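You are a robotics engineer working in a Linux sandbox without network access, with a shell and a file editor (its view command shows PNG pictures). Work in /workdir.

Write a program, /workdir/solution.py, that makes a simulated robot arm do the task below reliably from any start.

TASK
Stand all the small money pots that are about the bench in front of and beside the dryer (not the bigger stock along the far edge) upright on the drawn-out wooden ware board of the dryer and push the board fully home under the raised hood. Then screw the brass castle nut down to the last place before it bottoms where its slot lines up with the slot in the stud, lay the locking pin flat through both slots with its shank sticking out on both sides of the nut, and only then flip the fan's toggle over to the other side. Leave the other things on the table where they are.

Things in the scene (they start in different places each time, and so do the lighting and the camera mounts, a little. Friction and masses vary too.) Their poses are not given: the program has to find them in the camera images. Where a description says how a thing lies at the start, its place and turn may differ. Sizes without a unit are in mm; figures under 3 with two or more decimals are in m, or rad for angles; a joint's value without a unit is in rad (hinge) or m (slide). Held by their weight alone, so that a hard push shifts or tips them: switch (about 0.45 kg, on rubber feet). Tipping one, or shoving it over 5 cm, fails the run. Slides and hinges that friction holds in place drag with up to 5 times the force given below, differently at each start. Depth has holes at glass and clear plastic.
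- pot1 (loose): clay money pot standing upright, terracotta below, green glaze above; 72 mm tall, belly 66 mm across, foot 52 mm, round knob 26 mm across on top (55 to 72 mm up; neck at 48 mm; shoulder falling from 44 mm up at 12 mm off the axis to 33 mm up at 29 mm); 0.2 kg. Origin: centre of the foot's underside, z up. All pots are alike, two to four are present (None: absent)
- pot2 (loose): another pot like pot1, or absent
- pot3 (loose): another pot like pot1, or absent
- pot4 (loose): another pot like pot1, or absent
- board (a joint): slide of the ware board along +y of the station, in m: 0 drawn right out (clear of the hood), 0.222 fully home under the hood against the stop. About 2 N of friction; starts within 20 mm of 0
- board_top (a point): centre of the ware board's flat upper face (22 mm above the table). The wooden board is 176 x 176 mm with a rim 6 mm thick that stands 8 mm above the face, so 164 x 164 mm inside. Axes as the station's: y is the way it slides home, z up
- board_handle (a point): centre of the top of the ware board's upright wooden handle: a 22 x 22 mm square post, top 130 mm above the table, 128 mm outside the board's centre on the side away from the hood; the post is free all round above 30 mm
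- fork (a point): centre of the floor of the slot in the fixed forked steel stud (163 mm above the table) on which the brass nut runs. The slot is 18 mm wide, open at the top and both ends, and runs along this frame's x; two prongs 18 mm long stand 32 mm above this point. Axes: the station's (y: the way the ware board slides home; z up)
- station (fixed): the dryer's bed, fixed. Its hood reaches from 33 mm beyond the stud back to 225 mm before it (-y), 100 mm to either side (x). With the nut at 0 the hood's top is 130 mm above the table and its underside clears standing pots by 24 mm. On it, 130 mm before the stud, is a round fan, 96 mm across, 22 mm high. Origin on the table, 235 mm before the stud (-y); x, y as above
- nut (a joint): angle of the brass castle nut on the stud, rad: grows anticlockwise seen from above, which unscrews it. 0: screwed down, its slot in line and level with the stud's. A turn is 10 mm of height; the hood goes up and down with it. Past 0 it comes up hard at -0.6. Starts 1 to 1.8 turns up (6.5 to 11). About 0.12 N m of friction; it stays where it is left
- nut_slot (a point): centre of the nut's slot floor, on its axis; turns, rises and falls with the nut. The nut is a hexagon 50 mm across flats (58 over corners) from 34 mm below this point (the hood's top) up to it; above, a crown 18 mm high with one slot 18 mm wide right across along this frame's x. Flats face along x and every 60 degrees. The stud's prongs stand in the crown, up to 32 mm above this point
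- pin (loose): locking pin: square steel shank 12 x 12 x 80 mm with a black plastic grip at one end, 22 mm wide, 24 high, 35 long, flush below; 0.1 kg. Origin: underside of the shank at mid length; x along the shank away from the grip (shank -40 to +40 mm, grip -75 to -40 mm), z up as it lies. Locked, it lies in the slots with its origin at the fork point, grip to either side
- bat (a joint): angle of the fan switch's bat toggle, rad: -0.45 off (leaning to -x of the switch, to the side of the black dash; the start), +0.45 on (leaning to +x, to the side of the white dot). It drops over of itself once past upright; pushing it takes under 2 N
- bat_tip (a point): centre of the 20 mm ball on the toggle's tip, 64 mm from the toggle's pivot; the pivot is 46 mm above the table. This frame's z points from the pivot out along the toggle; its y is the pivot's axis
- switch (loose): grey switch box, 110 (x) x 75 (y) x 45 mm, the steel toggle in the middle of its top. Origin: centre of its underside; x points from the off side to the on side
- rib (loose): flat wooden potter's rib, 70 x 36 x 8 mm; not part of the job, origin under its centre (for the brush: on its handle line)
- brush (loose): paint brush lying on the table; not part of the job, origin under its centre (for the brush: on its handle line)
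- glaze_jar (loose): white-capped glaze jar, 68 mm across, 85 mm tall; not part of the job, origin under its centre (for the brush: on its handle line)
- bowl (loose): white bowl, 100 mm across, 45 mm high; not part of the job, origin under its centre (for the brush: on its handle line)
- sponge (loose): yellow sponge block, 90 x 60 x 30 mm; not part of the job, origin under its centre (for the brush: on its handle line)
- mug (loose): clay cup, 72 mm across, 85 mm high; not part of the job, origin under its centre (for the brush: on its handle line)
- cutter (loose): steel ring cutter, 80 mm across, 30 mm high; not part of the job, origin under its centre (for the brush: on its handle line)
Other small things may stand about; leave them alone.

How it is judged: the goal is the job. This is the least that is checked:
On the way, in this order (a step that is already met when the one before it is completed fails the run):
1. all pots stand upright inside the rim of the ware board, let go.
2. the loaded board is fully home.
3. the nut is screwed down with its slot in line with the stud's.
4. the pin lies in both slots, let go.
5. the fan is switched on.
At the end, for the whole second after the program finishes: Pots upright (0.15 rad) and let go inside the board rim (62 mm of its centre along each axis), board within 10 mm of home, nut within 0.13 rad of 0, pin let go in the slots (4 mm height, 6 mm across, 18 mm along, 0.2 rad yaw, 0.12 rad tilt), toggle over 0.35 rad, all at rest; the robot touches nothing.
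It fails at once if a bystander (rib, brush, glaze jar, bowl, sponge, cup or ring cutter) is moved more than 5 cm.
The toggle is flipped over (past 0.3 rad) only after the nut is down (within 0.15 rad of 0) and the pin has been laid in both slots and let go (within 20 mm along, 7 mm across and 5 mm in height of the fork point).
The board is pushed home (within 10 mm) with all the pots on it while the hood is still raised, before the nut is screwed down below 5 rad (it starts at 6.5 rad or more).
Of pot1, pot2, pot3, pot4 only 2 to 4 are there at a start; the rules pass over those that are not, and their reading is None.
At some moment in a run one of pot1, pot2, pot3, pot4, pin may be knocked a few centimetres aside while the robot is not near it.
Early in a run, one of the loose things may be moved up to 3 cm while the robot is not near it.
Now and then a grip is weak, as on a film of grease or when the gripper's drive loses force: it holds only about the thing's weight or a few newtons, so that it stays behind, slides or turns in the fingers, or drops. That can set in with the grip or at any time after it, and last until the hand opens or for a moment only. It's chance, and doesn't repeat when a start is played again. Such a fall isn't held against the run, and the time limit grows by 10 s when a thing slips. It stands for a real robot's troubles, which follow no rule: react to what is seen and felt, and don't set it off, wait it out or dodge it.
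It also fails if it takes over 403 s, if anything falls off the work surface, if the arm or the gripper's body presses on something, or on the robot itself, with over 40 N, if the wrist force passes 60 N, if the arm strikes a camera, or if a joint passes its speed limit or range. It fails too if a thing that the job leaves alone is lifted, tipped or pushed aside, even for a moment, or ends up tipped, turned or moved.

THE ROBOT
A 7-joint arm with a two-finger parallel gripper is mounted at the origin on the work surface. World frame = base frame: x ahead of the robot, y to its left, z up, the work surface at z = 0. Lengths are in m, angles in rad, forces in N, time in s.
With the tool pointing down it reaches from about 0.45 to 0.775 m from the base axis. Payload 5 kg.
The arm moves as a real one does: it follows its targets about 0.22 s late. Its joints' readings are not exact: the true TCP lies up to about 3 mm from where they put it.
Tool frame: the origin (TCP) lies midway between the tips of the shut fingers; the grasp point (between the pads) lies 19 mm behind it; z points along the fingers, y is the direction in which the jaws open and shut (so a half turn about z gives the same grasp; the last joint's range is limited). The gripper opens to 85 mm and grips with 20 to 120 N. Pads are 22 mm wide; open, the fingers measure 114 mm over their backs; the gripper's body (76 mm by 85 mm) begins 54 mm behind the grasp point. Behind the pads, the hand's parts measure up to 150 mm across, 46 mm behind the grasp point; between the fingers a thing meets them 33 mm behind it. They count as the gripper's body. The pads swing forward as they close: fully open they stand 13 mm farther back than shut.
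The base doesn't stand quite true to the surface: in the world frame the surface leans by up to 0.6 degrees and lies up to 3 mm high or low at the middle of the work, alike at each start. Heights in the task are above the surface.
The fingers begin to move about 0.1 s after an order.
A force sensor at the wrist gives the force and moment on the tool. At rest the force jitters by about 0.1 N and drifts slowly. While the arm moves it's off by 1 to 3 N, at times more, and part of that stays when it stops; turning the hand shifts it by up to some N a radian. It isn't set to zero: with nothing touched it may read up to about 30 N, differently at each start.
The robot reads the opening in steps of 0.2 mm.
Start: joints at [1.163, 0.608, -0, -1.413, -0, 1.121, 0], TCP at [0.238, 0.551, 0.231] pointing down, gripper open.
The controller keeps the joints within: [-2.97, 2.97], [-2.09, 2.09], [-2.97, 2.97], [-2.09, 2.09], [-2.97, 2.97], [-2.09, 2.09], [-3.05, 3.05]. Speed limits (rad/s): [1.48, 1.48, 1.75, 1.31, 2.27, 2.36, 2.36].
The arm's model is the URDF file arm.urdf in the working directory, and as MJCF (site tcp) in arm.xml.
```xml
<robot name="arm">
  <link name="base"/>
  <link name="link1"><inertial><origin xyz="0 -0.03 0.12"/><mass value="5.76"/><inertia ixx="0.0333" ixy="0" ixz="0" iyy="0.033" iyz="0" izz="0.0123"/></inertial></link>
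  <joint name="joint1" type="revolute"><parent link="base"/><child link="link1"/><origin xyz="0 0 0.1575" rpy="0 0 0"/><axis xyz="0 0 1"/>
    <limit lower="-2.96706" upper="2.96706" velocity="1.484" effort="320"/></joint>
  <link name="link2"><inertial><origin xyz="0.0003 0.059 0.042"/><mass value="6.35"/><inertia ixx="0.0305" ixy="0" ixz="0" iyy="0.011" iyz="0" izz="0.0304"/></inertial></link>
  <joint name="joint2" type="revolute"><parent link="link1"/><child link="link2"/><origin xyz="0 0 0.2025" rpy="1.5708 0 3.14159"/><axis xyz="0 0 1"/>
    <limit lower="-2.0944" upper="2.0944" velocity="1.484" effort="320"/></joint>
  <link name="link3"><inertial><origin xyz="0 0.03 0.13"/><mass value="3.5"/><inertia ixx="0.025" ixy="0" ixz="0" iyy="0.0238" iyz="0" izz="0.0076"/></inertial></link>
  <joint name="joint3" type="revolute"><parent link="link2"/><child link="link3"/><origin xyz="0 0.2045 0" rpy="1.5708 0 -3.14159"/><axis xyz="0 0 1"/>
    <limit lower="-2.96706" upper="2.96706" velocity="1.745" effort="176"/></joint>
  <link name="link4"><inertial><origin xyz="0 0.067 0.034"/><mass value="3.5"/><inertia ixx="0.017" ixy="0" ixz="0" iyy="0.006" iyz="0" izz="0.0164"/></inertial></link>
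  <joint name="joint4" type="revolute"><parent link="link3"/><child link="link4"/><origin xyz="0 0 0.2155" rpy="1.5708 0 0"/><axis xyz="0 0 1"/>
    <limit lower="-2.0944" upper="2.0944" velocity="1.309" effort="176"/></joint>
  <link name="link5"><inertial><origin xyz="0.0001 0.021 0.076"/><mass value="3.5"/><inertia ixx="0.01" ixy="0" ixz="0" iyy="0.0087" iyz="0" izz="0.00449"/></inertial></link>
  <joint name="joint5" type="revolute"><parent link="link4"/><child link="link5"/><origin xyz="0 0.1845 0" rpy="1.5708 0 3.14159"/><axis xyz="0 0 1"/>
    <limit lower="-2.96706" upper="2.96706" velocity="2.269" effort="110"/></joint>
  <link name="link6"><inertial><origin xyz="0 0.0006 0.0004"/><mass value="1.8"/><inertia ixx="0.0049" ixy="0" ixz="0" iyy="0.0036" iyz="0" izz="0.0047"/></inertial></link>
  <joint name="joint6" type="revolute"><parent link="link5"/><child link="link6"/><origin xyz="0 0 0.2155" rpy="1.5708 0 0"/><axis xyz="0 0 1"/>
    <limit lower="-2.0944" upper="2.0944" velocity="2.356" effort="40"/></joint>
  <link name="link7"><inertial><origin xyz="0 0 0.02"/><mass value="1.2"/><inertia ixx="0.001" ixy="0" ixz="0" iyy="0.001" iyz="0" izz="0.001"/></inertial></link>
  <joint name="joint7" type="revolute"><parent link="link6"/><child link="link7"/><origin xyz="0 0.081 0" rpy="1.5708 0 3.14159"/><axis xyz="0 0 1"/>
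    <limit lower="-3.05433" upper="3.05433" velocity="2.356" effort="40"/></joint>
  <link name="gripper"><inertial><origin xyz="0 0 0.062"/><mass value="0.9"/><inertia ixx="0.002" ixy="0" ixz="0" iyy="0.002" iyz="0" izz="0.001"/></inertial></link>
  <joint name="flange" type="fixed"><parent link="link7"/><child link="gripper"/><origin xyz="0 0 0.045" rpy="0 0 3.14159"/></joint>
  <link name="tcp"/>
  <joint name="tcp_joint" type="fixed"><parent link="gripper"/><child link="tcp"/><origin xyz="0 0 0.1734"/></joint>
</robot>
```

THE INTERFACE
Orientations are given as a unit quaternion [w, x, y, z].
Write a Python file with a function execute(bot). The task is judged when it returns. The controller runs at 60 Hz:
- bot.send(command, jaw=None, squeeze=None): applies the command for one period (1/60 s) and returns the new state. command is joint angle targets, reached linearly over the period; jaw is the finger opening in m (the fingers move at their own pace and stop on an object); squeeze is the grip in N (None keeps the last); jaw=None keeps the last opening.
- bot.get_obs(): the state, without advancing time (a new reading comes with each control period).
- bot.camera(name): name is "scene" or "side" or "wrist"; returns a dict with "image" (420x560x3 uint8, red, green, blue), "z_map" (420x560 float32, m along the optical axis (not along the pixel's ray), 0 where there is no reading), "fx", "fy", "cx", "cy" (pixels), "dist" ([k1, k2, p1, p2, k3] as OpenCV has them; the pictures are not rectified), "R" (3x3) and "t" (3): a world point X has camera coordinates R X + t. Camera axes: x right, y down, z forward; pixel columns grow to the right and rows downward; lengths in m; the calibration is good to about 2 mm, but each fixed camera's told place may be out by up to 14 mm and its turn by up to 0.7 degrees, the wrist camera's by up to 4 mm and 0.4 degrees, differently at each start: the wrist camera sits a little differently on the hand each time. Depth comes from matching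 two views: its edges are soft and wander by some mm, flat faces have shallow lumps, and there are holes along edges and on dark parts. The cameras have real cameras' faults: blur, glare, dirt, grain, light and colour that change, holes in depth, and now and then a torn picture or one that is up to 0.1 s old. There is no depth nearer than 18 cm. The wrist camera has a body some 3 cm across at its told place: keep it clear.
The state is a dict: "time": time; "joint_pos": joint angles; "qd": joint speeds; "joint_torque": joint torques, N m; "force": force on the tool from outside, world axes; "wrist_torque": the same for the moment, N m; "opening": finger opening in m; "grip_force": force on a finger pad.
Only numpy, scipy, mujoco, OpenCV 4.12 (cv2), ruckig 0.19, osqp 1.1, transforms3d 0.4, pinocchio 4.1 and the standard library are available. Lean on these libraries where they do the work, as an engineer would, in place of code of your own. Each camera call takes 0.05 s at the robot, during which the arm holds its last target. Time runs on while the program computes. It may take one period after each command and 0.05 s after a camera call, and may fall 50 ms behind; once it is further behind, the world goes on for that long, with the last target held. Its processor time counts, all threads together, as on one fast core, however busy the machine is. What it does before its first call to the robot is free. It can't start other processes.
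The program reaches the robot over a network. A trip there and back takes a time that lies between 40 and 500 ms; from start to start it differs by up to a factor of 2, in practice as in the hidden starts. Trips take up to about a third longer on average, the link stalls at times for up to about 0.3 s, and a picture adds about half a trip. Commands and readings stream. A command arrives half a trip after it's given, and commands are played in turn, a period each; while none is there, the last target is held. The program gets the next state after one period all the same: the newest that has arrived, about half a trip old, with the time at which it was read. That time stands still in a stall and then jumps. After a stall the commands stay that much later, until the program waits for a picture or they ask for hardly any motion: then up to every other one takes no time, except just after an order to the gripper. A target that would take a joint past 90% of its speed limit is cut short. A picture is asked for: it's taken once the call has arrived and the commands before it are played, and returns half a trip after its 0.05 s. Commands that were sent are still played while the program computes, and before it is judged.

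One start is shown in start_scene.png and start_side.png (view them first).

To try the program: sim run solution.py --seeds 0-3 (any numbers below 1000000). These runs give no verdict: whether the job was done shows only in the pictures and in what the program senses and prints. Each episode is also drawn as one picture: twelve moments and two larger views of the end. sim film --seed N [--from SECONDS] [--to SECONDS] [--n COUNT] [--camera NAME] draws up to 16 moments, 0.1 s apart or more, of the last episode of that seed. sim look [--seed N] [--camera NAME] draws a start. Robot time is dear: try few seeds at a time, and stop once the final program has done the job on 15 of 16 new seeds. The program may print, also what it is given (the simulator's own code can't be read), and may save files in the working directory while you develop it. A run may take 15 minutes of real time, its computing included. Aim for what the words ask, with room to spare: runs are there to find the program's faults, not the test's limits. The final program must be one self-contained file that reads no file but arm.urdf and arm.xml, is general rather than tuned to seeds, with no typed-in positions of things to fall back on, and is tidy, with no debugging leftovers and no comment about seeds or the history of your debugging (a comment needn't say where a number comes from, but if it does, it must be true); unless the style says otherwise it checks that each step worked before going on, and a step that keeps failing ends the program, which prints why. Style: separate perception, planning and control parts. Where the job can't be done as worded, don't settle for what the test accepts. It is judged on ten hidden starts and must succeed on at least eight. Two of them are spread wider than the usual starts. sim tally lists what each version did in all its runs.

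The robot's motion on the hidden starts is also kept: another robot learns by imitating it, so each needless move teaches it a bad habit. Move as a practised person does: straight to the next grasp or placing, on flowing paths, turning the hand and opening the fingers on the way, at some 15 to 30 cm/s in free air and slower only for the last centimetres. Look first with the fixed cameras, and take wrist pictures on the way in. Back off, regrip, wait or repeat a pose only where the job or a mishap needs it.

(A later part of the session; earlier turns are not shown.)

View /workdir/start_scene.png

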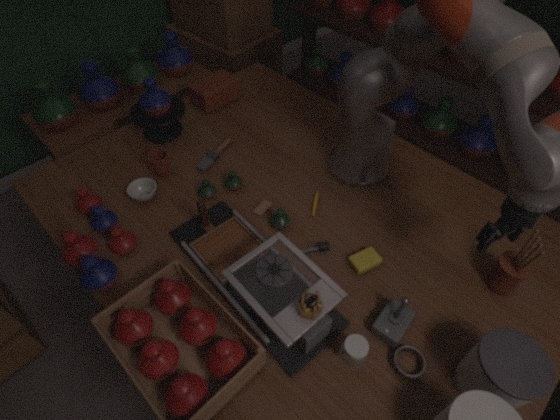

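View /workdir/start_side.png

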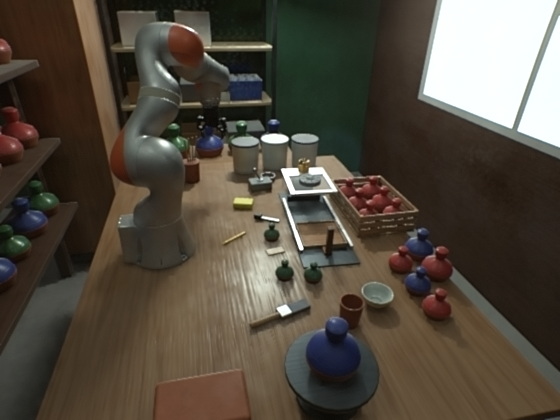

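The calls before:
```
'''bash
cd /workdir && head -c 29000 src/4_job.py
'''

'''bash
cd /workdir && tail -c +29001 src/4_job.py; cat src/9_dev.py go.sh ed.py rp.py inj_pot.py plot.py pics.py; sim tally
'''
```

```text
# =============================================================================
# The job
# =============================================================================

POT_SQUEEZE = 20
FIRM_SQUEEZE = 70
NUT_SQUEEZE = 40
PIN_SQUEEZE = 40
NUT_JAW = 0.074
PIN_JAW = 0.044


class Job:
    def __init__(self, bot, kinematics):
        self.arm = Arm(bot, kinematics)
        self.bench = None
        self.pin_guesses = []
        self.switch = None
        self.fork = None        # pose of the floor of the stud's slot
        self.pots_due = 2       # at least so many pots must end up on the board
        self.in_sight = []      # pots measured from where the hand now is
        self.rise = 0.0         # how far the hand must go straight up before it moves on

    def run(self):
        self.survey()
        self.load_pots()
        self.push_board()
        self.screw_nut()
        self.lock_nut()
        self.switch_on()

    @property
    def dryer(self):
        return self.bench.dryer

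    def say(self, text):
        print(f"{self.arm.state['time']:6.1f} s  {text}")

    def travel(self, goal, jaw):
        """Take the empty hand to a pose in free air, setting the fingers on the way."""
        body = np.vstack([hand_points(self.arm.jaw), hand_points(jaw)])
        path = self.bench.route(self.arm.pose, self.bench.lifted_clear(goal, body), body, rise=self.rise)
        self.arm.follow(path, leave=0.08 if self.rise else CRUISE, jaw=jaw, jaw_after=0.8 * self.rise)
        self.rise, self.in_sight = 0.0, []

    def descend(self, pose, straight, jaw=None, arrive=0.05):
        """Go from above a thing down to a pose at it; False if the hand met something on the way."""
        above = raised(pose, min(straight, max(self.arm.pose[2] - pose[2], 0.0)))
        self.rise, self.in_sight = straight, []
        return self.arm.move(above, pose, jaw=jaw, arrive=arrive, stop=self.arm.force_change(12))

    def look(self, find, tries=3):
        """Take wrist pictures until `find` makes something of one; returns its result or None."""
        for attempt in range(tries):
            result = find(self.arm.wrist_view(0.25 if attempt == 0 else 0.05))
            if result is not None:
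                return result
        return None

    # --- First look

    def survey(self):
        """Find everything roughly with the fixed cameras."""
        for _ in range(4):
            scene, side = self.arm.fixed_view("scene"), self.arm.fixed_view("side")
            if self.arm.mount is None:
                self.arm.wrist_view(0.0)
            dryer = find_dryer(scene) or find_dryer(side)
            if dryer is None:
                continue
            self.bench = Bench(dryer)
            self.spot_pin_and_switch(scene)
            self.spot_pots([scene, side])
            if self.bench.pots:
                self.bench.add_view(scene)
                self.say(f"found the dryer and {len(self.bench.pots)} pots")
                return
        raise StepFailed("the fixed cameras do not show the dryer and its pots")

    def spot_pin_and_switch(self, view):
        # From this far other things can pass for the pin; matches near the stud are tried first.
        found = sorted(find_pins(view, self.dryer), key=lambda item: 2 * apart(item[1], self.dryer.pose) - item[0])
        self.pin_guesses = [pin for _, pin in found if not self.dryer.covers(pin[:3])][:3]
        switch = find_switch(view)
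        self.switch = self.switch if switch is None else switch

    def spot_pots(self, views):
        """Add the pots that the fixed cameras show about the bench."""
        for view in views:
            for pot in find_pots(view):
                known = self.bench.pots + ([] if self.switch is None else [self.switch])
                if not self.dryer.covers(pot[:3], 0.01) and all(apart(pot, other) > 0.06 for other in known):
                    self.bench.pots.append(make_pose([*pot[:2], 0.0]))

    # --- Pots

    def update_pots(self, view):
        """Bring the pots and the map up to date from a wrist view; returns the pots that it shows in full."""
        seen, glimpsed, kept = [], [], []
        for pot in find_pots(view):
            if in_plain_sight(view, belly(pot), POT_RADIUS):
                seen.append(pot)
            elif not any(is_loaded(p, self.dryer) and apart(p, belly(pot)) < 0.05 for p in self.bench.pots):
                glimpsed.append(make_pose(belly(pot) - [0, 0, 0.022], pitch=0.2 * (belly(pot)[2] > 0.035)))
        for pot in self.bench.pots:
            here = view.solid & view.around(belly(pot), 0.035)
            gone = view.area[here].sum() > 0.003 and np.ptp(np.percentile(view.height[here], [2, 98])) < 0.014
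            if not gone and all(apart(belly(pot), belly(other)) > 0.05 for other in seen + glimpsed):
                kept.append(pot)
        self.bench.pots = kept + glimpsed + seen
        self.bench.add_view(view)
        self.in_sight = seen
        return seen

    def look_at_board(self, jaw, first=False):
        """Measure the dryer and the pots on its board from above."""
        before = self.dryer
        self.travel(make_pose(before.point(-0.035, before.board - 0.01, 0.235), before.yaw), jaw)

        def measure(view):
            dryer = fit_dryer(view, before)
            if dryer is None:
                return None
            if first:
                # What the fixed cameras got wrong about the dryer they got wrong about the rest too.
                error = (dryer.pose - before.pose) * [1, 1, 0, 0, 0, 0]
                self.bench.shift(error)
                self.pin_guesses = [pin + error for pin in self.pin_guesses]
                self.switch = None if self.switch is None else self.switch + error
            self.bench.dryer = dryer
            # Only pots that this view shows on the board count as being there.
            self.bench.pots = [pot for pot in self.bench.pots if not is_loaded(pot, before)]
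            return self.update_pots(view)

        if self.look(measure) is None:
            raise StepFailed("the wrist camera does not show the ware board")

    def load_pots(self):
        self.look_at_board(JAW_OPEN if self.arm.mount is None else POT_JAW, first=True)
        searches = 0
        for _ in range(18):
            waiting = waiting_pots(self.bench)
            if waiting:
                # One that is in the way on the dryer comes first, then the nearest.
                self.load_pot(min(waiting, key=lambda pot: (not self.dryer.covers(pot[:3]), apart(pot, self.arm.pose))))
                continue
            self.look_at_board(0.0)
            if len(self.bench.pots) < 4 and not waiting_pots(self.bench):
                self.spot_pots([self.arm.fixed_view("scene"), self.arm.fixed_view("side")])
            if waiting_pots(self.bench):
                continue
            if len(self.bench.pots) >= self.pots_due:
                self.say(f"{len(self.bench.pots)} pots stand on the board")
                return
            searches += 1
            if searches > 2:
                raise StepFailed("a pot is missing")
            if searches == 2:
                self.search(lambda view: (self.update_pots(view), waiting_pots(self.bench) or None)[1])
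        raise StepFailed("the pots keep failing to end up on the board")

    def search(self, find):
        """Look down from high up round the dryer until `find` makes something of a picture."""
        places = [self.dryer.point(x, y, 0.3) for x, y in
                  [(-0.2, 0.2), (-0.2, -0.1), (-0.2, -0.4), (-0.15, -0.65), (0.03, -0.6), (0.03, -0.3), (0.03, 0.1)]]
        while places:
            place = places.pop(int(np.argmin(apart(np.array(places), self.arm.pose))))
            pose = leaned(make_pose(place, np.arctan2(place[1], place[0])))
            if pose is not None:
                self.travel(pose, self.arm.jaw)
                result = self.look(find, 1)
                if result is not None:
                    return result
        return None

    def inspect_pot(self, guess):
        """Go above a pot and measure it; None if there is no pot about there that needs moving."""
        def nearest(pots):
            return cheapest((apart(belly(p), belly(guess)), p) for p in pots if apart(belly(p), belly(guess)) < 0.07)

        pot = guess if any(guess is p for p in self.in_sight) and apart(guess, self.arm.pose) < 0.07 else None
        for height in (0.085, 0.16, 0.24):
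            if pot is not None:
                break
            standing = make_pose(belly(guess) - [0, 0, 0.022])
            yaw = plan_knob_grasp(self.bench, standing, self.arm.pose[3], strict=False)[3]
            self.travel(viewpoint(knob(standing), yaw, height), POT_JAW)
            pot = self.look(lambda view: nearest(self.update_pots(view)), 1 if height < 0.1 else 2)
            guess = guess if nearest(self.bench.pots) is None else nearest(self.bench.pots)
        if pot is None:
            self.say("there is no pot where one was expected")
            self.bench.forget(guess)
            return None
        for _ in range(6):
            if pot_tilt(pot) < 0.1:
                break
            # A tipped pot may still be rolling or rocking.
            guess, pot = pot, self.look(lambda view: nearest(self.update_pots(view)), 2)
            if pot is None or np.linalg.norm(knob(pot) - knob(guess)) < 0.002:
                break
        return pot if any(pot is other for other in waiting_pots(self.bench)) else None

    def load_pot(self, guess):
        """Try to bring one pot to the board."""
        arm, bench = self.arm, self.bench
        pot = self.inspect_pot(guess)
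        if pot is None:
            return
        self.pots_due = max(self.pots_due, 1 + sum(is_loaded(p, self.dryer) for p in bench.pots if p is not pot))
        if pot_tilt(pot) > 0.45:
            self.stand_pot_up(pot)
            return
        grasp = plan_knob_grasp(bench, pot, arm.pose[3], turn_cost=3.0)
        if not self.descend(grasp, 0.05):
            return
        arm.start_closing(POT_SQUEEZE)
        bench.forget(pot)
        bench.clear_away(to_world(pot, POT_POINTS))
        # The far places are filled first, so that no pot has to pass over another.
        slots = free_slots(bench)[:1 + len(waiting_pots(bench))]
        if not slots:
            raise StepFailed("there is no room left on the board")
        goal = plan_set_down(bench, grasp, pot, slots[-1] + [0, 0, 0.003])
        if self.carry_pot(grasp, pot, goal, POT_SQUEEZE, rise=0.035, drop=0.012):
            self.say("set a pot on the board")
            bench.pots.append(make_pose(slots[-1]))

    def carry_pot(self, grasp, pot, goal, squeeze, rise, drop):
        """Carry the pot on which the fingers are closing to `goal` and let go; False if it fell on the way.

        It is carried low, so that a fall is short.  One that slides in the fingers hangs lower by an
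        unknown amount: it is carried higher from there on and felt down.
        """
        arm, bench = self.arm, self.bench
        hand, load = hand_points(KNOB_WIDTH), carried(grasp, pot, POT_POINTS)
        path = bench.route(grasp, goal, np.vstack([hand, load]), rise, drop, detours=True)
        watch = GripWatch(arm, KNOB_WIDTH, squeeze)
        if not watch.lost and not arm.follow(path, leave=0.08, arrive=0.025, stop=lambda s: watch(s) or watch.slipped):
            arm.hold(0.2)
            if not watch(arm.state):
                self.say("the pot has slid in the fingers")
                above = raised(goal, KNOB_REACH - 0.002)
                if apart(arm.pose, goal) > 0.005:
                    body = np.vstack([hand, load - [0, 0, KNOB_REACH]])
                    arm.follow(bench.route(arm.pose, above, body, 0.0, drop, detours=True), arrive=0.02, stop=watch)
                elif arm.pose[2] > above[2]:
                    arm.move(above, arrive=0.02, stop=watch)
                arm.hold(0.15)
                touched = arm.force_change(4)
                if not watch.lost:
                    arm.move(raised(goal, 0.002), speed=0.0035, stop=lambda state: watch(state) or touched(state))
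        arm.release(POT_JAW)
        if watch.lost:
            self.say("the pot slipped from the fingers")
            self.find_fallen_pot(watch.lost_at)
        return not watch.lost

    def find_fallen_pot(self, place):
        """Look for a pot that was let go above a place, farther and farther afield."""
        known = len(self.bench.pots)

        def turned_up(view):
            self.update_pots(view)
            return True if len(self.bench.pots) > known else None

        self.rise = max(0.135 - self.arm.pose[2], 0.0)
        for height in (0.16, 0.27):
            self.travel(viewpoint(np.r_[place[:2], 0.06], self.arm.pose[3], height), POT_JAW)
            if self.look(turned_up, 2):
                return
        self.spot_pots([self.arm.fixed_view("scene"), self.arm.fixed_view("side")])
        if len(self.bench.pots) <= known and not self.search(turned_up):
            raise StepFailed("a pot fell and cannot be found")

    def stand_pot_up(self, pot):
        arm, bench = self.arm, self.bench
        self.say(f"a pot has fallen over: standing it up {pot}")
        grasp, goal, stood = plan_righting(bench, arm.kinematics, arm.joints, arm.pose, pot)
        self.say(f"{grasp} {goal} {stood}")
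        self.travel(raised(grasp, 0.07), POT_JAW)
        if not self.descend(grasp, 0.07):
            return
        arm.start_closing(FIRM_SQUEEZE)
        bench.forget(pot)
        bench.clear_away(to_world(pot, POT_POINTS))
        if self.carry_pot(grasp, pot, goal, FIRM_SQUEEZE, rise=0.05, drop=0.02):
            arm.hold(0.4)
            bench.pots.append(stood)

    # --- Board

    def push_board(self):
        """Push the handle with the side of the shut fingers until the stop is felt."""
        arm, dryer = self.arm, self.dryer
        yaw = nearest_yaw(dryer.pose, dryer.yaw + np.pi / 2)
        along = heading(yaw)

        def behind_handle(board):
            return make_pose(dryer.point(0, board - HANDLE_OFFSET - HANDLE_HALF - PAD_HALF, HANDLE_TOP - 0.024), yaw)

        if not arm.move(raised(behind_handle(dryer.board - 0.02), 0.06), behind_handle(dryer.board - 0.008),
                        arrive=0.06, stop=arm.force_change(15)):
            raise StepFailed("the fingers met something behind the board's handle")
        blocked = arm.force_change(34)
        for _ in range(3):
            if arm.move(behind_handle(BOARD_HOME - 0.002), speed=0.16, leave=0.03, arrive=0.02, stop=blocked):
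                drag = arm.force() @ along
                arm.move(behind_handle(BOARD_HOME + 0.007), speed=0.0025, stop=lambda _: arm.force() @ along < drag - 5)
            short = (behind_handle(BOARD_HOME)[:3] - arm.tcp()) @ along
            arm.move(arm.pose - np.r_[0.006 * along, 0, 0, 0])
            if abs(short) < 0.005:
                self.bench.dryer, self.bench.pots, self.rise = replace(dryer, board=BOARD_HOME), [], 0.04
                self.say(f"the board is home {short:.4f}")
                return
        raise StepFailed("the board does not go home")

    # --- Nut

    def look_at_nut(self, yaw, jaw):
        """Measure the nut from above; returns its angle."""
        self.travel(make_pose(self.dryer.point(0, 0, 0.26) - 0.015 * heading(yaw), yaw), jaw)
        found = self.look(lambda view: find_nut(view, self.dryer), 4)
        if found is None:
            raise StepFailed("the wrist camera does not show the nut")
        centre, angle = found
        self.say(f"nut {centre} {angle} {self.fork} {self.dryer}")
        # Once the axis has been felt, that is better than any picture of it.
        axis = centre[:2] if self.fork is None else self.fork[:2]
        self.fork = make_pose([*axis, centre[2] - angle * NUT_LEAD], self.dryer.yaw)
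        self.bench.dryer = replace(self.dryer, pose=np.r_[centre[:2], self.dryer.pose[2:]], lift=angle * NUT_LEAD)
        return angle

    def turn_nut(self, angle):
        """Turn the nut from `angle` to 0, giving up as soon as a stroke does not go as planned."""
        arm = self.arm

        def on_flats(yaw, nut_angle):
            return make_pose(self.fork[:3] + [0, 0, nut_angle * NUT_LEAD - 0.014], yaw)

        for stroke, (yaw, turn) in enumerate(plan_strokes(self.dryer, angle, arm.pose[3])):
            grip = on_flats(yaw, angle)
            if not (arm.move(grip) if stroke else self.descend(grip, 0.06)):
                return
            arm.hold(0.05)
            strained, twist = arm.force_change(42), arm.state["wrist_torque"][2]
            arm.start_closing(NUT_SQUEEZE)
            width = arm.grip_width()
            follower = AxisFollower(arm.kinematics, grip)

            def stop(state):
                riding_up = state["opening"] > width + 0.002
                return riding_up or strained(state) or abs(state["wrist_torque"][2] - twist) > 1.8

            angle += turn
            turned = abs(width - NUT_FLATS) < 0.003 and arm.move(on_flats(yaw + turn, angle), steer=follower, stop=stop)
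            arm.release(NUT_JAW)
            self.say(f"stroke {turn} {width} {follower.circle * 1000}")
            if not turned:
                self.say("the fingers slipped on the nut")
                return
            self.fork[:2] += follower.circle[:2]

    def screw_nut(self):
        outward = np.arctan2(self.dryer.pose[1], self.dryer.pose[0])
        angle = self.look_at_nut(outward + 2.2, NUT_JAW)
        for _ in range(6):
            self.turn_nut(angle)
            angle = self.look_at_nut(self.dryer.yaw, NUT_JAW)
            if abs(angle) < 0.07:
                self.say("the nut is down with its slot in line")
                return
        raise StepFailed("the nut does not come into line")

    # --- Pin

    def inspect_pin(self, guess, attitudes):
        """Go above the pin and measure it; returns its pose and the view, or None."""
        def best(view):
            self.bench.add_view(view)
            found = find_pins(view, self.dryer, attitudes) or find_pins(view, self.dryer, PIN_ANY_WAY)
            return (found[0][1], view) if found else None

        for _ in range(3):
            self.travel(viewpoint(to_world(guess, PIN_GRIP), guess[3], 0.12), PIN_JAW)
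            found = self.look(best, 2)
            if found is None:
                self.travel(viewpoint(to_world(guess, PIN_GRIP), guess[3], 0.25), PIN_JAW)
                found = self.look(best, 2)
                if found is None:
                    return None
            pin = found[0]
            if in_plain_sight(found[1], to_world(pin, PIN_GRIP), 0.03) and abs(wrap(pin[3] - self.arm.pose[3])) < 1:
                break
            guess = pin
        return found

    def find_pin(self, attitudes):
        """Try the places where the pin is thought to be, then the fixed camera again, then a search."""
        for stage in range(3):
            if stage == 1:
                self.spot_pin_and_switch(self.arm.fixed_view("scene"))
            if stage == 2:
                found = self.search(lambda view: find_pins(view, self.dryer, PIN_ANY_WAY) or None)
                self.pin_guesses = [found[0][1]] if found else []
            while self.pin_guesses:
                found = self.inspect_pin(self.pin_guesses.pop(0), attitudes)
                if found is not None:
                    return found
        raise StepFailed("the pin cannot be found")

    def lock_nut(self):
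        for attempt in range(8):
            pin, view = self.find_pin(PIN_ANY_WAY if attempt else PIN_UPRIGHT)
            self.bench.clear_away(to_world(pin, PIN_POINTS))
            grasp = plan_pin_grasp(self.bench, pin, neighbours(view, pin))
            self.say(f"pin {pin} {grasp.pose} {grasp.jaw} {grasp.on_grip}")
            self.pin_guesses = [pin]
            if not self.descend(grasp.pose, 0.06, grasp.jaw, arrive=0.04):
                continue
            self.arm.start_closing(PIN_SQUEEZE)
            if not grasp.on_grip:
                self.say("the pin's grip is hemmed in: moving the pin by its shank")
                self.put_pin_down(grasp, *plan_pin_clearing(self.bench, grasp), jaw=0.03)
            elif abs(wrap(pin[5])) > 0.7:
                self.say("the pin has fallen over: rolling it upright")
                self.roll_pin(grasp)
            elif self.lay_pin(grasp):
                self.say("the pin lies in both slots")
                return
        raise StepFailed("the pin does not stay in the slots")

    def pin_path(self, grasp, goal, rise, drop=0.0):
        body = np.vstack([hand_points(grasp.width), carried(grasp.pose, grasp.pin, PIN_POINTS)])
        return self.bench.route(grasp.pose, goal, body, rise=rise, drop=drop)

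    def pin_fell(self, watch):
        self.say("the pin slipped from the fingers")
        top = self.bench.terrain()
        self.pin_guesses = [make_pose([*watch.lost_at[:2], top.top[top.cells(watch.lost_at)]], self.arm.pose[3])]
        self.pin_guesses[0][:3] += 0.03 * heading(self.arm.pose[3])
        self.rise = 0.02

    def put_pin_down(self, grasp, goal, pin, jaw):
        path = self.pin_path(grasp, goal, 0.035, 0.035)
        watch = GripWatch(self.arm, grasp.width, PIN_SQUEEZE)
        if not watch.lost:
            self.arm.follow(path, leave=0.06, arrive=0.025, stop=watch)
        self.arm.release(jaw)
        self.pin_guesses = [pin]
        if watch.lost:
            self.pin_fell(watch)

    def roll_pin(self, grasp):
        arm = self.arm
        self.put_pin_down(grasp, *plan_pin_roll(self.bench, arm.kinematics, arm.joints, grasp), jaw=0.05)
        # Draw the lower finger out from under the grip.
        back = rotation(arm.pose)[:, 2] * [1, 1, 0.2]
        arm.move(arm.pose + np.r_[0.04 * back, 0, 0, 0], speed=0.1, stop=arm.force_change(10))

    def lay_pin(self, grasp):
        """Carry the gripped pin to the nut and lay it in the slots; returns whether it is seen to lie there."""
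        arm = self.arm
        # The grip may be to either side; the side that needs less turn is taken.
        target = self.fork + [0, 0, 0.001, np.pi * (np.cos(grasp.pose[3] - self.fork[3]) < -0.3), 0, 0]
        laid = moved_with(grasp.pose, grasp.pin, target)
        laid[3] = nearest_yaw(laid, laid[3])
        path = self.pin_path(grasp, raised(laid, 0.075), 0.06)
        watch = GripWatch(arm, grasp.width, PIN_SQUEEZE)
        if not watch.lost and arm.follow(path, leave=0.08, stop=watch):
            level = self.look(lambda view: pin_held_level(view, raised(target, 0.075)) or None, 2)
            if watch(arm.state) or level:
                touched = arm.force_change(20)
                watch.lost or arm.move(laid, speed=0.15, arrive=0.02, stop=lambda state: watch(state) or touched(state))
            else:
                self.say("the pin has turned in the fingers: laying it down again")
                self.drag_pin_flat(grasp, watch)
                if not watch.lost:
                    return False
        arm.release(PIN_JAW if arm.pose[2] > 0.05 else grasp.jaw)
        if watch.lost:
            self.pin_fell(watch)
            return False
        self.rise = 0.05
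        self.travel(make_pose(target[:3] + [0, 0, 0.1] - 0.065 * heading(laid[3]), laid[3]), PIN_JAW)
        pin = self.look(lambda view: pin_in_slot(view, target), 2)
        self.say(f"laid {pin is not None and (1000 * to_local(target, pin[:3]), pin[3:] - target[3:])} slip {watch.slipped}")
        self.pin_guesses = [target if pin is None else pin]
        if pin is None:
            return False
        error = np.r_[to_local(self.fork * [1, 1, 1, 0, 1, 1] + [0, 0, 0, target[3], 0, 0], pin[:3]), pin[3:5] - target[3:5]]
        return bool(np.all(np.abs(error) < [0.012, 0.005, 0.003, 0.15, 0.08]))

    def drag_pin_flat(self, grasp, watch):
        """Put a pin that hangs from the fingers back where it lay, drawing it backwards as its tip lands."""
        arm = self.arm
        above = grasp.pose + np.r_[0.05 * heading(grasp.pose[3]), 0, 0, 0] + [0, 0, 0.12, 0, 0, 0]
        body = np.vstack([hand_points(grasp.width), ring(0.02, -0.1, 8)])
        if arm.follow(self.bench.route(arm.pose, self.bench.lifted_clear(above, body), body), stop=watch):
            touched = arm.force_change(15)
            arm.move(raised(grasp.pose, 0.04), raised(grasp.pose, 0.006), speed=0.08, arrive=0.03,
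                     stop=lambda state: watch(state) or touched(state))
        arm.release(grasp.jaw)

    # --- Switch

    def switch_on(self):
        """Push the toggle's ball over with the side of the shut fingers."""
        def within_reach(place):
            pose = leaned(make_pose(place, nearest_yaw(place, self.switch[3])))
            if pose is None:
                raise StepFailed("the switch is out of reach")
            return pose

        def above_toggle(x, height):
            return within_reach(to_world(self.switch, [x, 0, height]))

        def pushing(angle, gap=0.0):
            ball = to_world(self.switch, bat_tip(angle))
            offset = [-BALL_RADIUS - PAD_HALF - gap, 0, -0.009]
            lean = within_reach(ball - (0.03 + gap) * heading(self.switch[3]))[3:]
            return np.r_[to_world(np.r_[ball, lean], offset), lean]

        found = None
        if self.switch is not None:
            self.travel(above_toggle(-0.05, 0.21), 0.0)
            found = self.look(find_switch)
        self.switch = self.search(find_switch) if found is None else found
        if self.switch is None:
            raise StepFailed("the switch cannot be found")
        angle = -BAT_THROW
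        for attempt in range(3):
            start = pushing(angle, 0.014)
            if apart(self.arm.pose, start) > 0.06:
                self.travel(raised(start, 0.08), 0.0)
            # Friction can hold the toggle just past upright, so it is followed nearly to its stop.
            self.arm.move(raised(start, 0.035), start, pushing(0.41 + 0.025 * attempt), speed=0.2, arrive=0.015,
                          stop=self.arm.force_change(10))
            self.arm.move(above_toggle(-0.03, 0.19), leave=0.08)
            ball = self.look(lambda view: find_ball(view, self.switch))
            if ball is None:
                raise StepFailed("the wrist camera does not show the toggle")
            angle = np.arcsin(np.clip(to_local(self.switch, ball)[0] / BAT_LENGTH, -1, 1))
            self.say(f"switch {self.switch} {angle}")
            if angle > 0.38:
                self.say("the fan is on")
                return
        raise StepFailed("the toggle does not go over")


def execute(bot):
    job = Job(bot, Kinematics())
    try:
        job.run()
    except StepFailed as reason:
        print(f"Stopped: {reason}.")
```

```text


import pickle, time as _time, traceback
np.set_printoptions(precision=4, suppress=True, linewidth=200)
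class _Rec:
    def __init__(s, bot):
        s.b=bot; s.n=0; s.name='data/r_%d.pkl'%(_time.time_ns()%10**12); s.f=open(s.name,'wb'); print(s.name); s.hook=None
    def get_obs(s): return s.b.get_obs()
    def send(s,q,jaw=None,squeeze=None):
        if s.hook: jaw,squeeze=s.hook(jaw,squeeze)
        o=s.b.send(q,jaw,squeeze); pickle.dump(('s',(np.array(q),jaw,o)),s.f); s.n+=1
        if s.n%6==0: s.f.flush()
        return o
    def camera(s,n):
        c=s.b.camera(n); pickle.dump(('c',(n,c,s.n,s.b.get_obs())),s.f); s.f.flush(); return c
_execute=execute
def execute(bot):
    r=_Rec(bot)
    try: _execute(r)
    except Exception: print(traceback.format_exc())
    r.f.flush()
#!/bin/bash
# usage: go.sh seeds [extra files]
cd /workdir; s=$1; shift
cat src/[0-4]_*.py > solution.py; cat solution.py "$@" src/9_dev.py > dev.py
sim run dev.py --seeds $s > last.log; cat last.log | grep -v 'data/r_\|drawn, picture\|  printed:'
python3 - <<'P'
import re,os
for blk in re.split(r'(?m)^(?=seed \d+:)',open('last.log').read()):
    m=re.match(r'seed (\d+):',blk);f=re.search(r'data/r_\d+.pkl',blk)
    if m and f:
        import pickle
        L={'s':[],'c':[]};h=open(f.group(0),'rb')
        try:
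            while True: k,v=pickle.load(h);L[k].append(v)
        except Exception: pass
        pickle.dump((L['c'],L['s']),open('data/run%s.pkl'%m.group(1),'wb'));os.remove(f.group(0))
P
def sub(f,a,b):
    f='/workdir/src/'+{0:'0_head',1:'1_perc',2:'2_plan',3:'3_ctrl',4:'4_job'}[f]+'.py'
    s=open(f).read(); assert s.count(a)==1,(f,s.count(a),a); open(f,'w').write(s.replace(a,b))
def span(f,a,b,new):
    f='/workdir/src/'+{0:'0_head',1:'1_perc',2:'2_plan',3:'3_ctrl',4:'4_job'}[f]+'.py'
    s=open(f).read(); i=s.index(a); j=s.index(b,i) if b else len(s); open(f,'w').write(s[:i]+new+s[j:])
import pickle,glob,time,sys
exec(open('solution.py').read())
np.set_printoptions(precision=4,suppress=True,linewidth=200)
K=Kinematics()
def load(s):
    pics,log=pickle.load(open('data/run%s.pkl'%s,'rb'))
    w=[p for p in pics if p[0]=='wrist'][0];e=wrist_mount_error(w[1],*K.forward(w[3]['joint_pos']))
    def view(i):
        n,c,k,o=pics[i]
        if n!='wrist': return View(c,fixed=True)
        return View(c,K.forward(log[k-1][0] if k else o['joint_pos'])[1]@e)
    return pics,log,view,e


import random
_gi, _gc = GripWatch.__init__, GripWatch.__call__
_inj = dict(n=0, pin=0)
def _init(self, arm, width, squeeze):
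    _gi(self, arm, width, squeeze); self.k = 0; self.at = None
    rnd = random.Random(int(abs(arm.pose[0]) * 1e6))
    if width == KNOB_WIDTH and squeeze == POT_SQUEEZE and _inj['n'] < POT_DROPS and not _inj.get('last'):
        self.at = rnd.randint(25, 95); _inj['n'] += 1
    if width == PIN_GRIP_WIDTH and _inj['pin'] < PIN_DROPS:
        self.at = rnd.randint(35, 75); _inj['pin'] += 1
    if width == KNOB_WIDTH and squeeze == POT_SQUEEZE: _inj['last'] = self.at is not None
def _call(self, state):
    self.k += 1
    if self.at and self.k == self.at:
        print('   inject at', self.arm.pose[:3]); b = self.arm.bot; c = [0]
        def hook(jaw, sq):
            c[0] += 1
            if c[0] == 1: return self.width + 0.004, sq
            if c[0] == 12 and jaw is None: return 0.0, sq
            return jaw, sq
        b.hook = hook
    return _gc(self, state)
GripWatch.__init__, GripWatch.__call__ = _init, _call
POT_DROPS, PIN_DROPS = 4, 2
import sys,pickle,numpy as np,cv2
from core0 import Kin
k=Kin()
pics,log=pickle.load(open('data/run%s.pkl'%sys.argv[1],'rb'))
t=np.array([l[2]['time'] for l in log]);t0,t1=(float(sys.argv[2]),float(sys.argv[3])) if len(sys.argv)>3 else(0,t[-1])
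F=np.array([l[2]['force'] for l in log]);F-=F[0];M=np.array([l[2]['wrist_torque'] for l in log]);M-=M[0]
P=np.array([k.fk(l[2]['joint_pos'])[0] for l in log]);Q=np.array([l[2]['joint_pos'] for l in log])
u,i=np.unique(t,return_index=True);V=np.interp(t,u,np.linalg.norm(np.gradient(P[i],u,axis=0),axis=1))
rows=[('force',F),('torque',M),('open mm/grip',np.array([[l[2]['opening']*1000,l[2]['grip_force']] for l in log])),('xyz',P),('speed, q7/10',np.c_[V,Q[:,6]/10])]
W,H=1800,230;im=np.full((H*len(rows),W,3),255,np.uint8);m=(t>=t0)&(t<=t1);X=lambda t:(t-t0)/(t1-t0)*(W-60)+55
for r,(n,Y) in enumerate(rows):
    lo,hi=Y[m].min(),Y[m].max();y=lambda v:(r+1)*H-12-(v-lo)/(hi-lo+1e-9)*(H-24)
    for v in np.linspace(lo,hi,5): cv2.line(im,(55,int(y(v))),(W,int(y(v))),(225,)*3);cv2.putText(im,'%.3g'%v,(0,int(y(v))+4),0,.4,(0,0,0))
    for tt in np.arange(np.ceil(t0),t1,max(1,int((t1-t0)/30))): cv2.line(im,(int(X(tt)),r*H),(int(X(tt)),r*H+H),(235,)*3);cv2.putText(im,'%d'%tt,(int(X(tt)),r*H+H-1),0,.35,(0,0,0))
    for c,col in zip(Y.T,[(0,0,255),(0,160,0),(255,0,0)]): cv2.polylines(im,[np.c_[X(t[m]),y(c[m])].astype(np.int32)],False,col)
    cv2.putText(im,n,(70,r*H+25),0,.5,(0,0,0))
for p in pics: cv2.circle(im,(int(X(p[3]['time'])),5),4,(0,0,0),-1)
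cv2.imwrite('o.png',im)
import sys,pickle
from util import *
pics,log=pickle.load(open('data/run%s.pkl'%sys.argv[1],'rb'))
sel=[int(a) for a in sys.argv[2:] if a!='d'] or [i for i,p in enumerate(pics) if p[0]=='wrist'][1:]
ims=[]
for i in sel:
    n,c,_,o=pics[i];im=np.ascontiguousarray(c['image'][...,::-1]);cv2.putText(im,'%d %s %.1f'%(i,n,o['time']),(3,20),0,.7,(255,0,255),2);ims.append(im)
    if 'd' in sys.argv:
        P,ok=cloud(c);ims.append(jet(np.where(ok,P[...,2],-1),-.01,.22))
while len(ims)%4: ims.append(ims[0]*0)
im=np.vstack([np.hstack(ims[i:i+4]) for i in range(0,len(ims),4)]);cv2.imwrite('o2.png',cv2.resize(im,None,fx=.75,fy=.75,interpolation=cv2.INTER_AREA))
version 1, grab.py: 2 runs, on seeds 0-1; peak wrist force 0 N, highest fall 0 mm, largest shift of a thing to be left alone 0 mm
version 2, grab.py: 16 runs, on seeds 0-15; peak wrist force 0 N, highest fall 0 mm, largest shift of a thing to be left alone 0 mm
version 3, survey.py: 2 runs, on seeds 0-1; peak wrist force 1 N, highest fall 0 mm, largest shift of a thing to be left alone 0 mm
version 4, dev.py: 1 runs, on seeds 0; peak wrist force 44 N, highest fall 0 mm, largest shift of a thing to be left alone 0 mm
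version 5, dev.py: 4 runs, on seeds 1-4; peak wrist force 74 N, highest fall 41 mm, largest shift of a thing to be left alone 32 mm
version 6, dev.py: 2 runs, on seeds 1,3; peak wrist force 20 N, highest fall 1 mm, largest shift of a thing to be left alone 34 mm
version 7, dev.py: 4 runs, on seeds 5-8; peak wrist force 65 N, highest fall 117 mm, largest shift of a thing to be left alone 0 mm
version 8, dev.py: 4 runs, on seeds 20-23; peak wrist force 59 N, highest fall 0 mm, largest shift of a thing to be left alone 0 mm
version 9, dev.py: 4 runs, on seeds 5-8; peak wrist force 54 N, highest fall 72 mm, largest shift of a thing to be left alone 42 mm
The program as it stands hasn't run.
```

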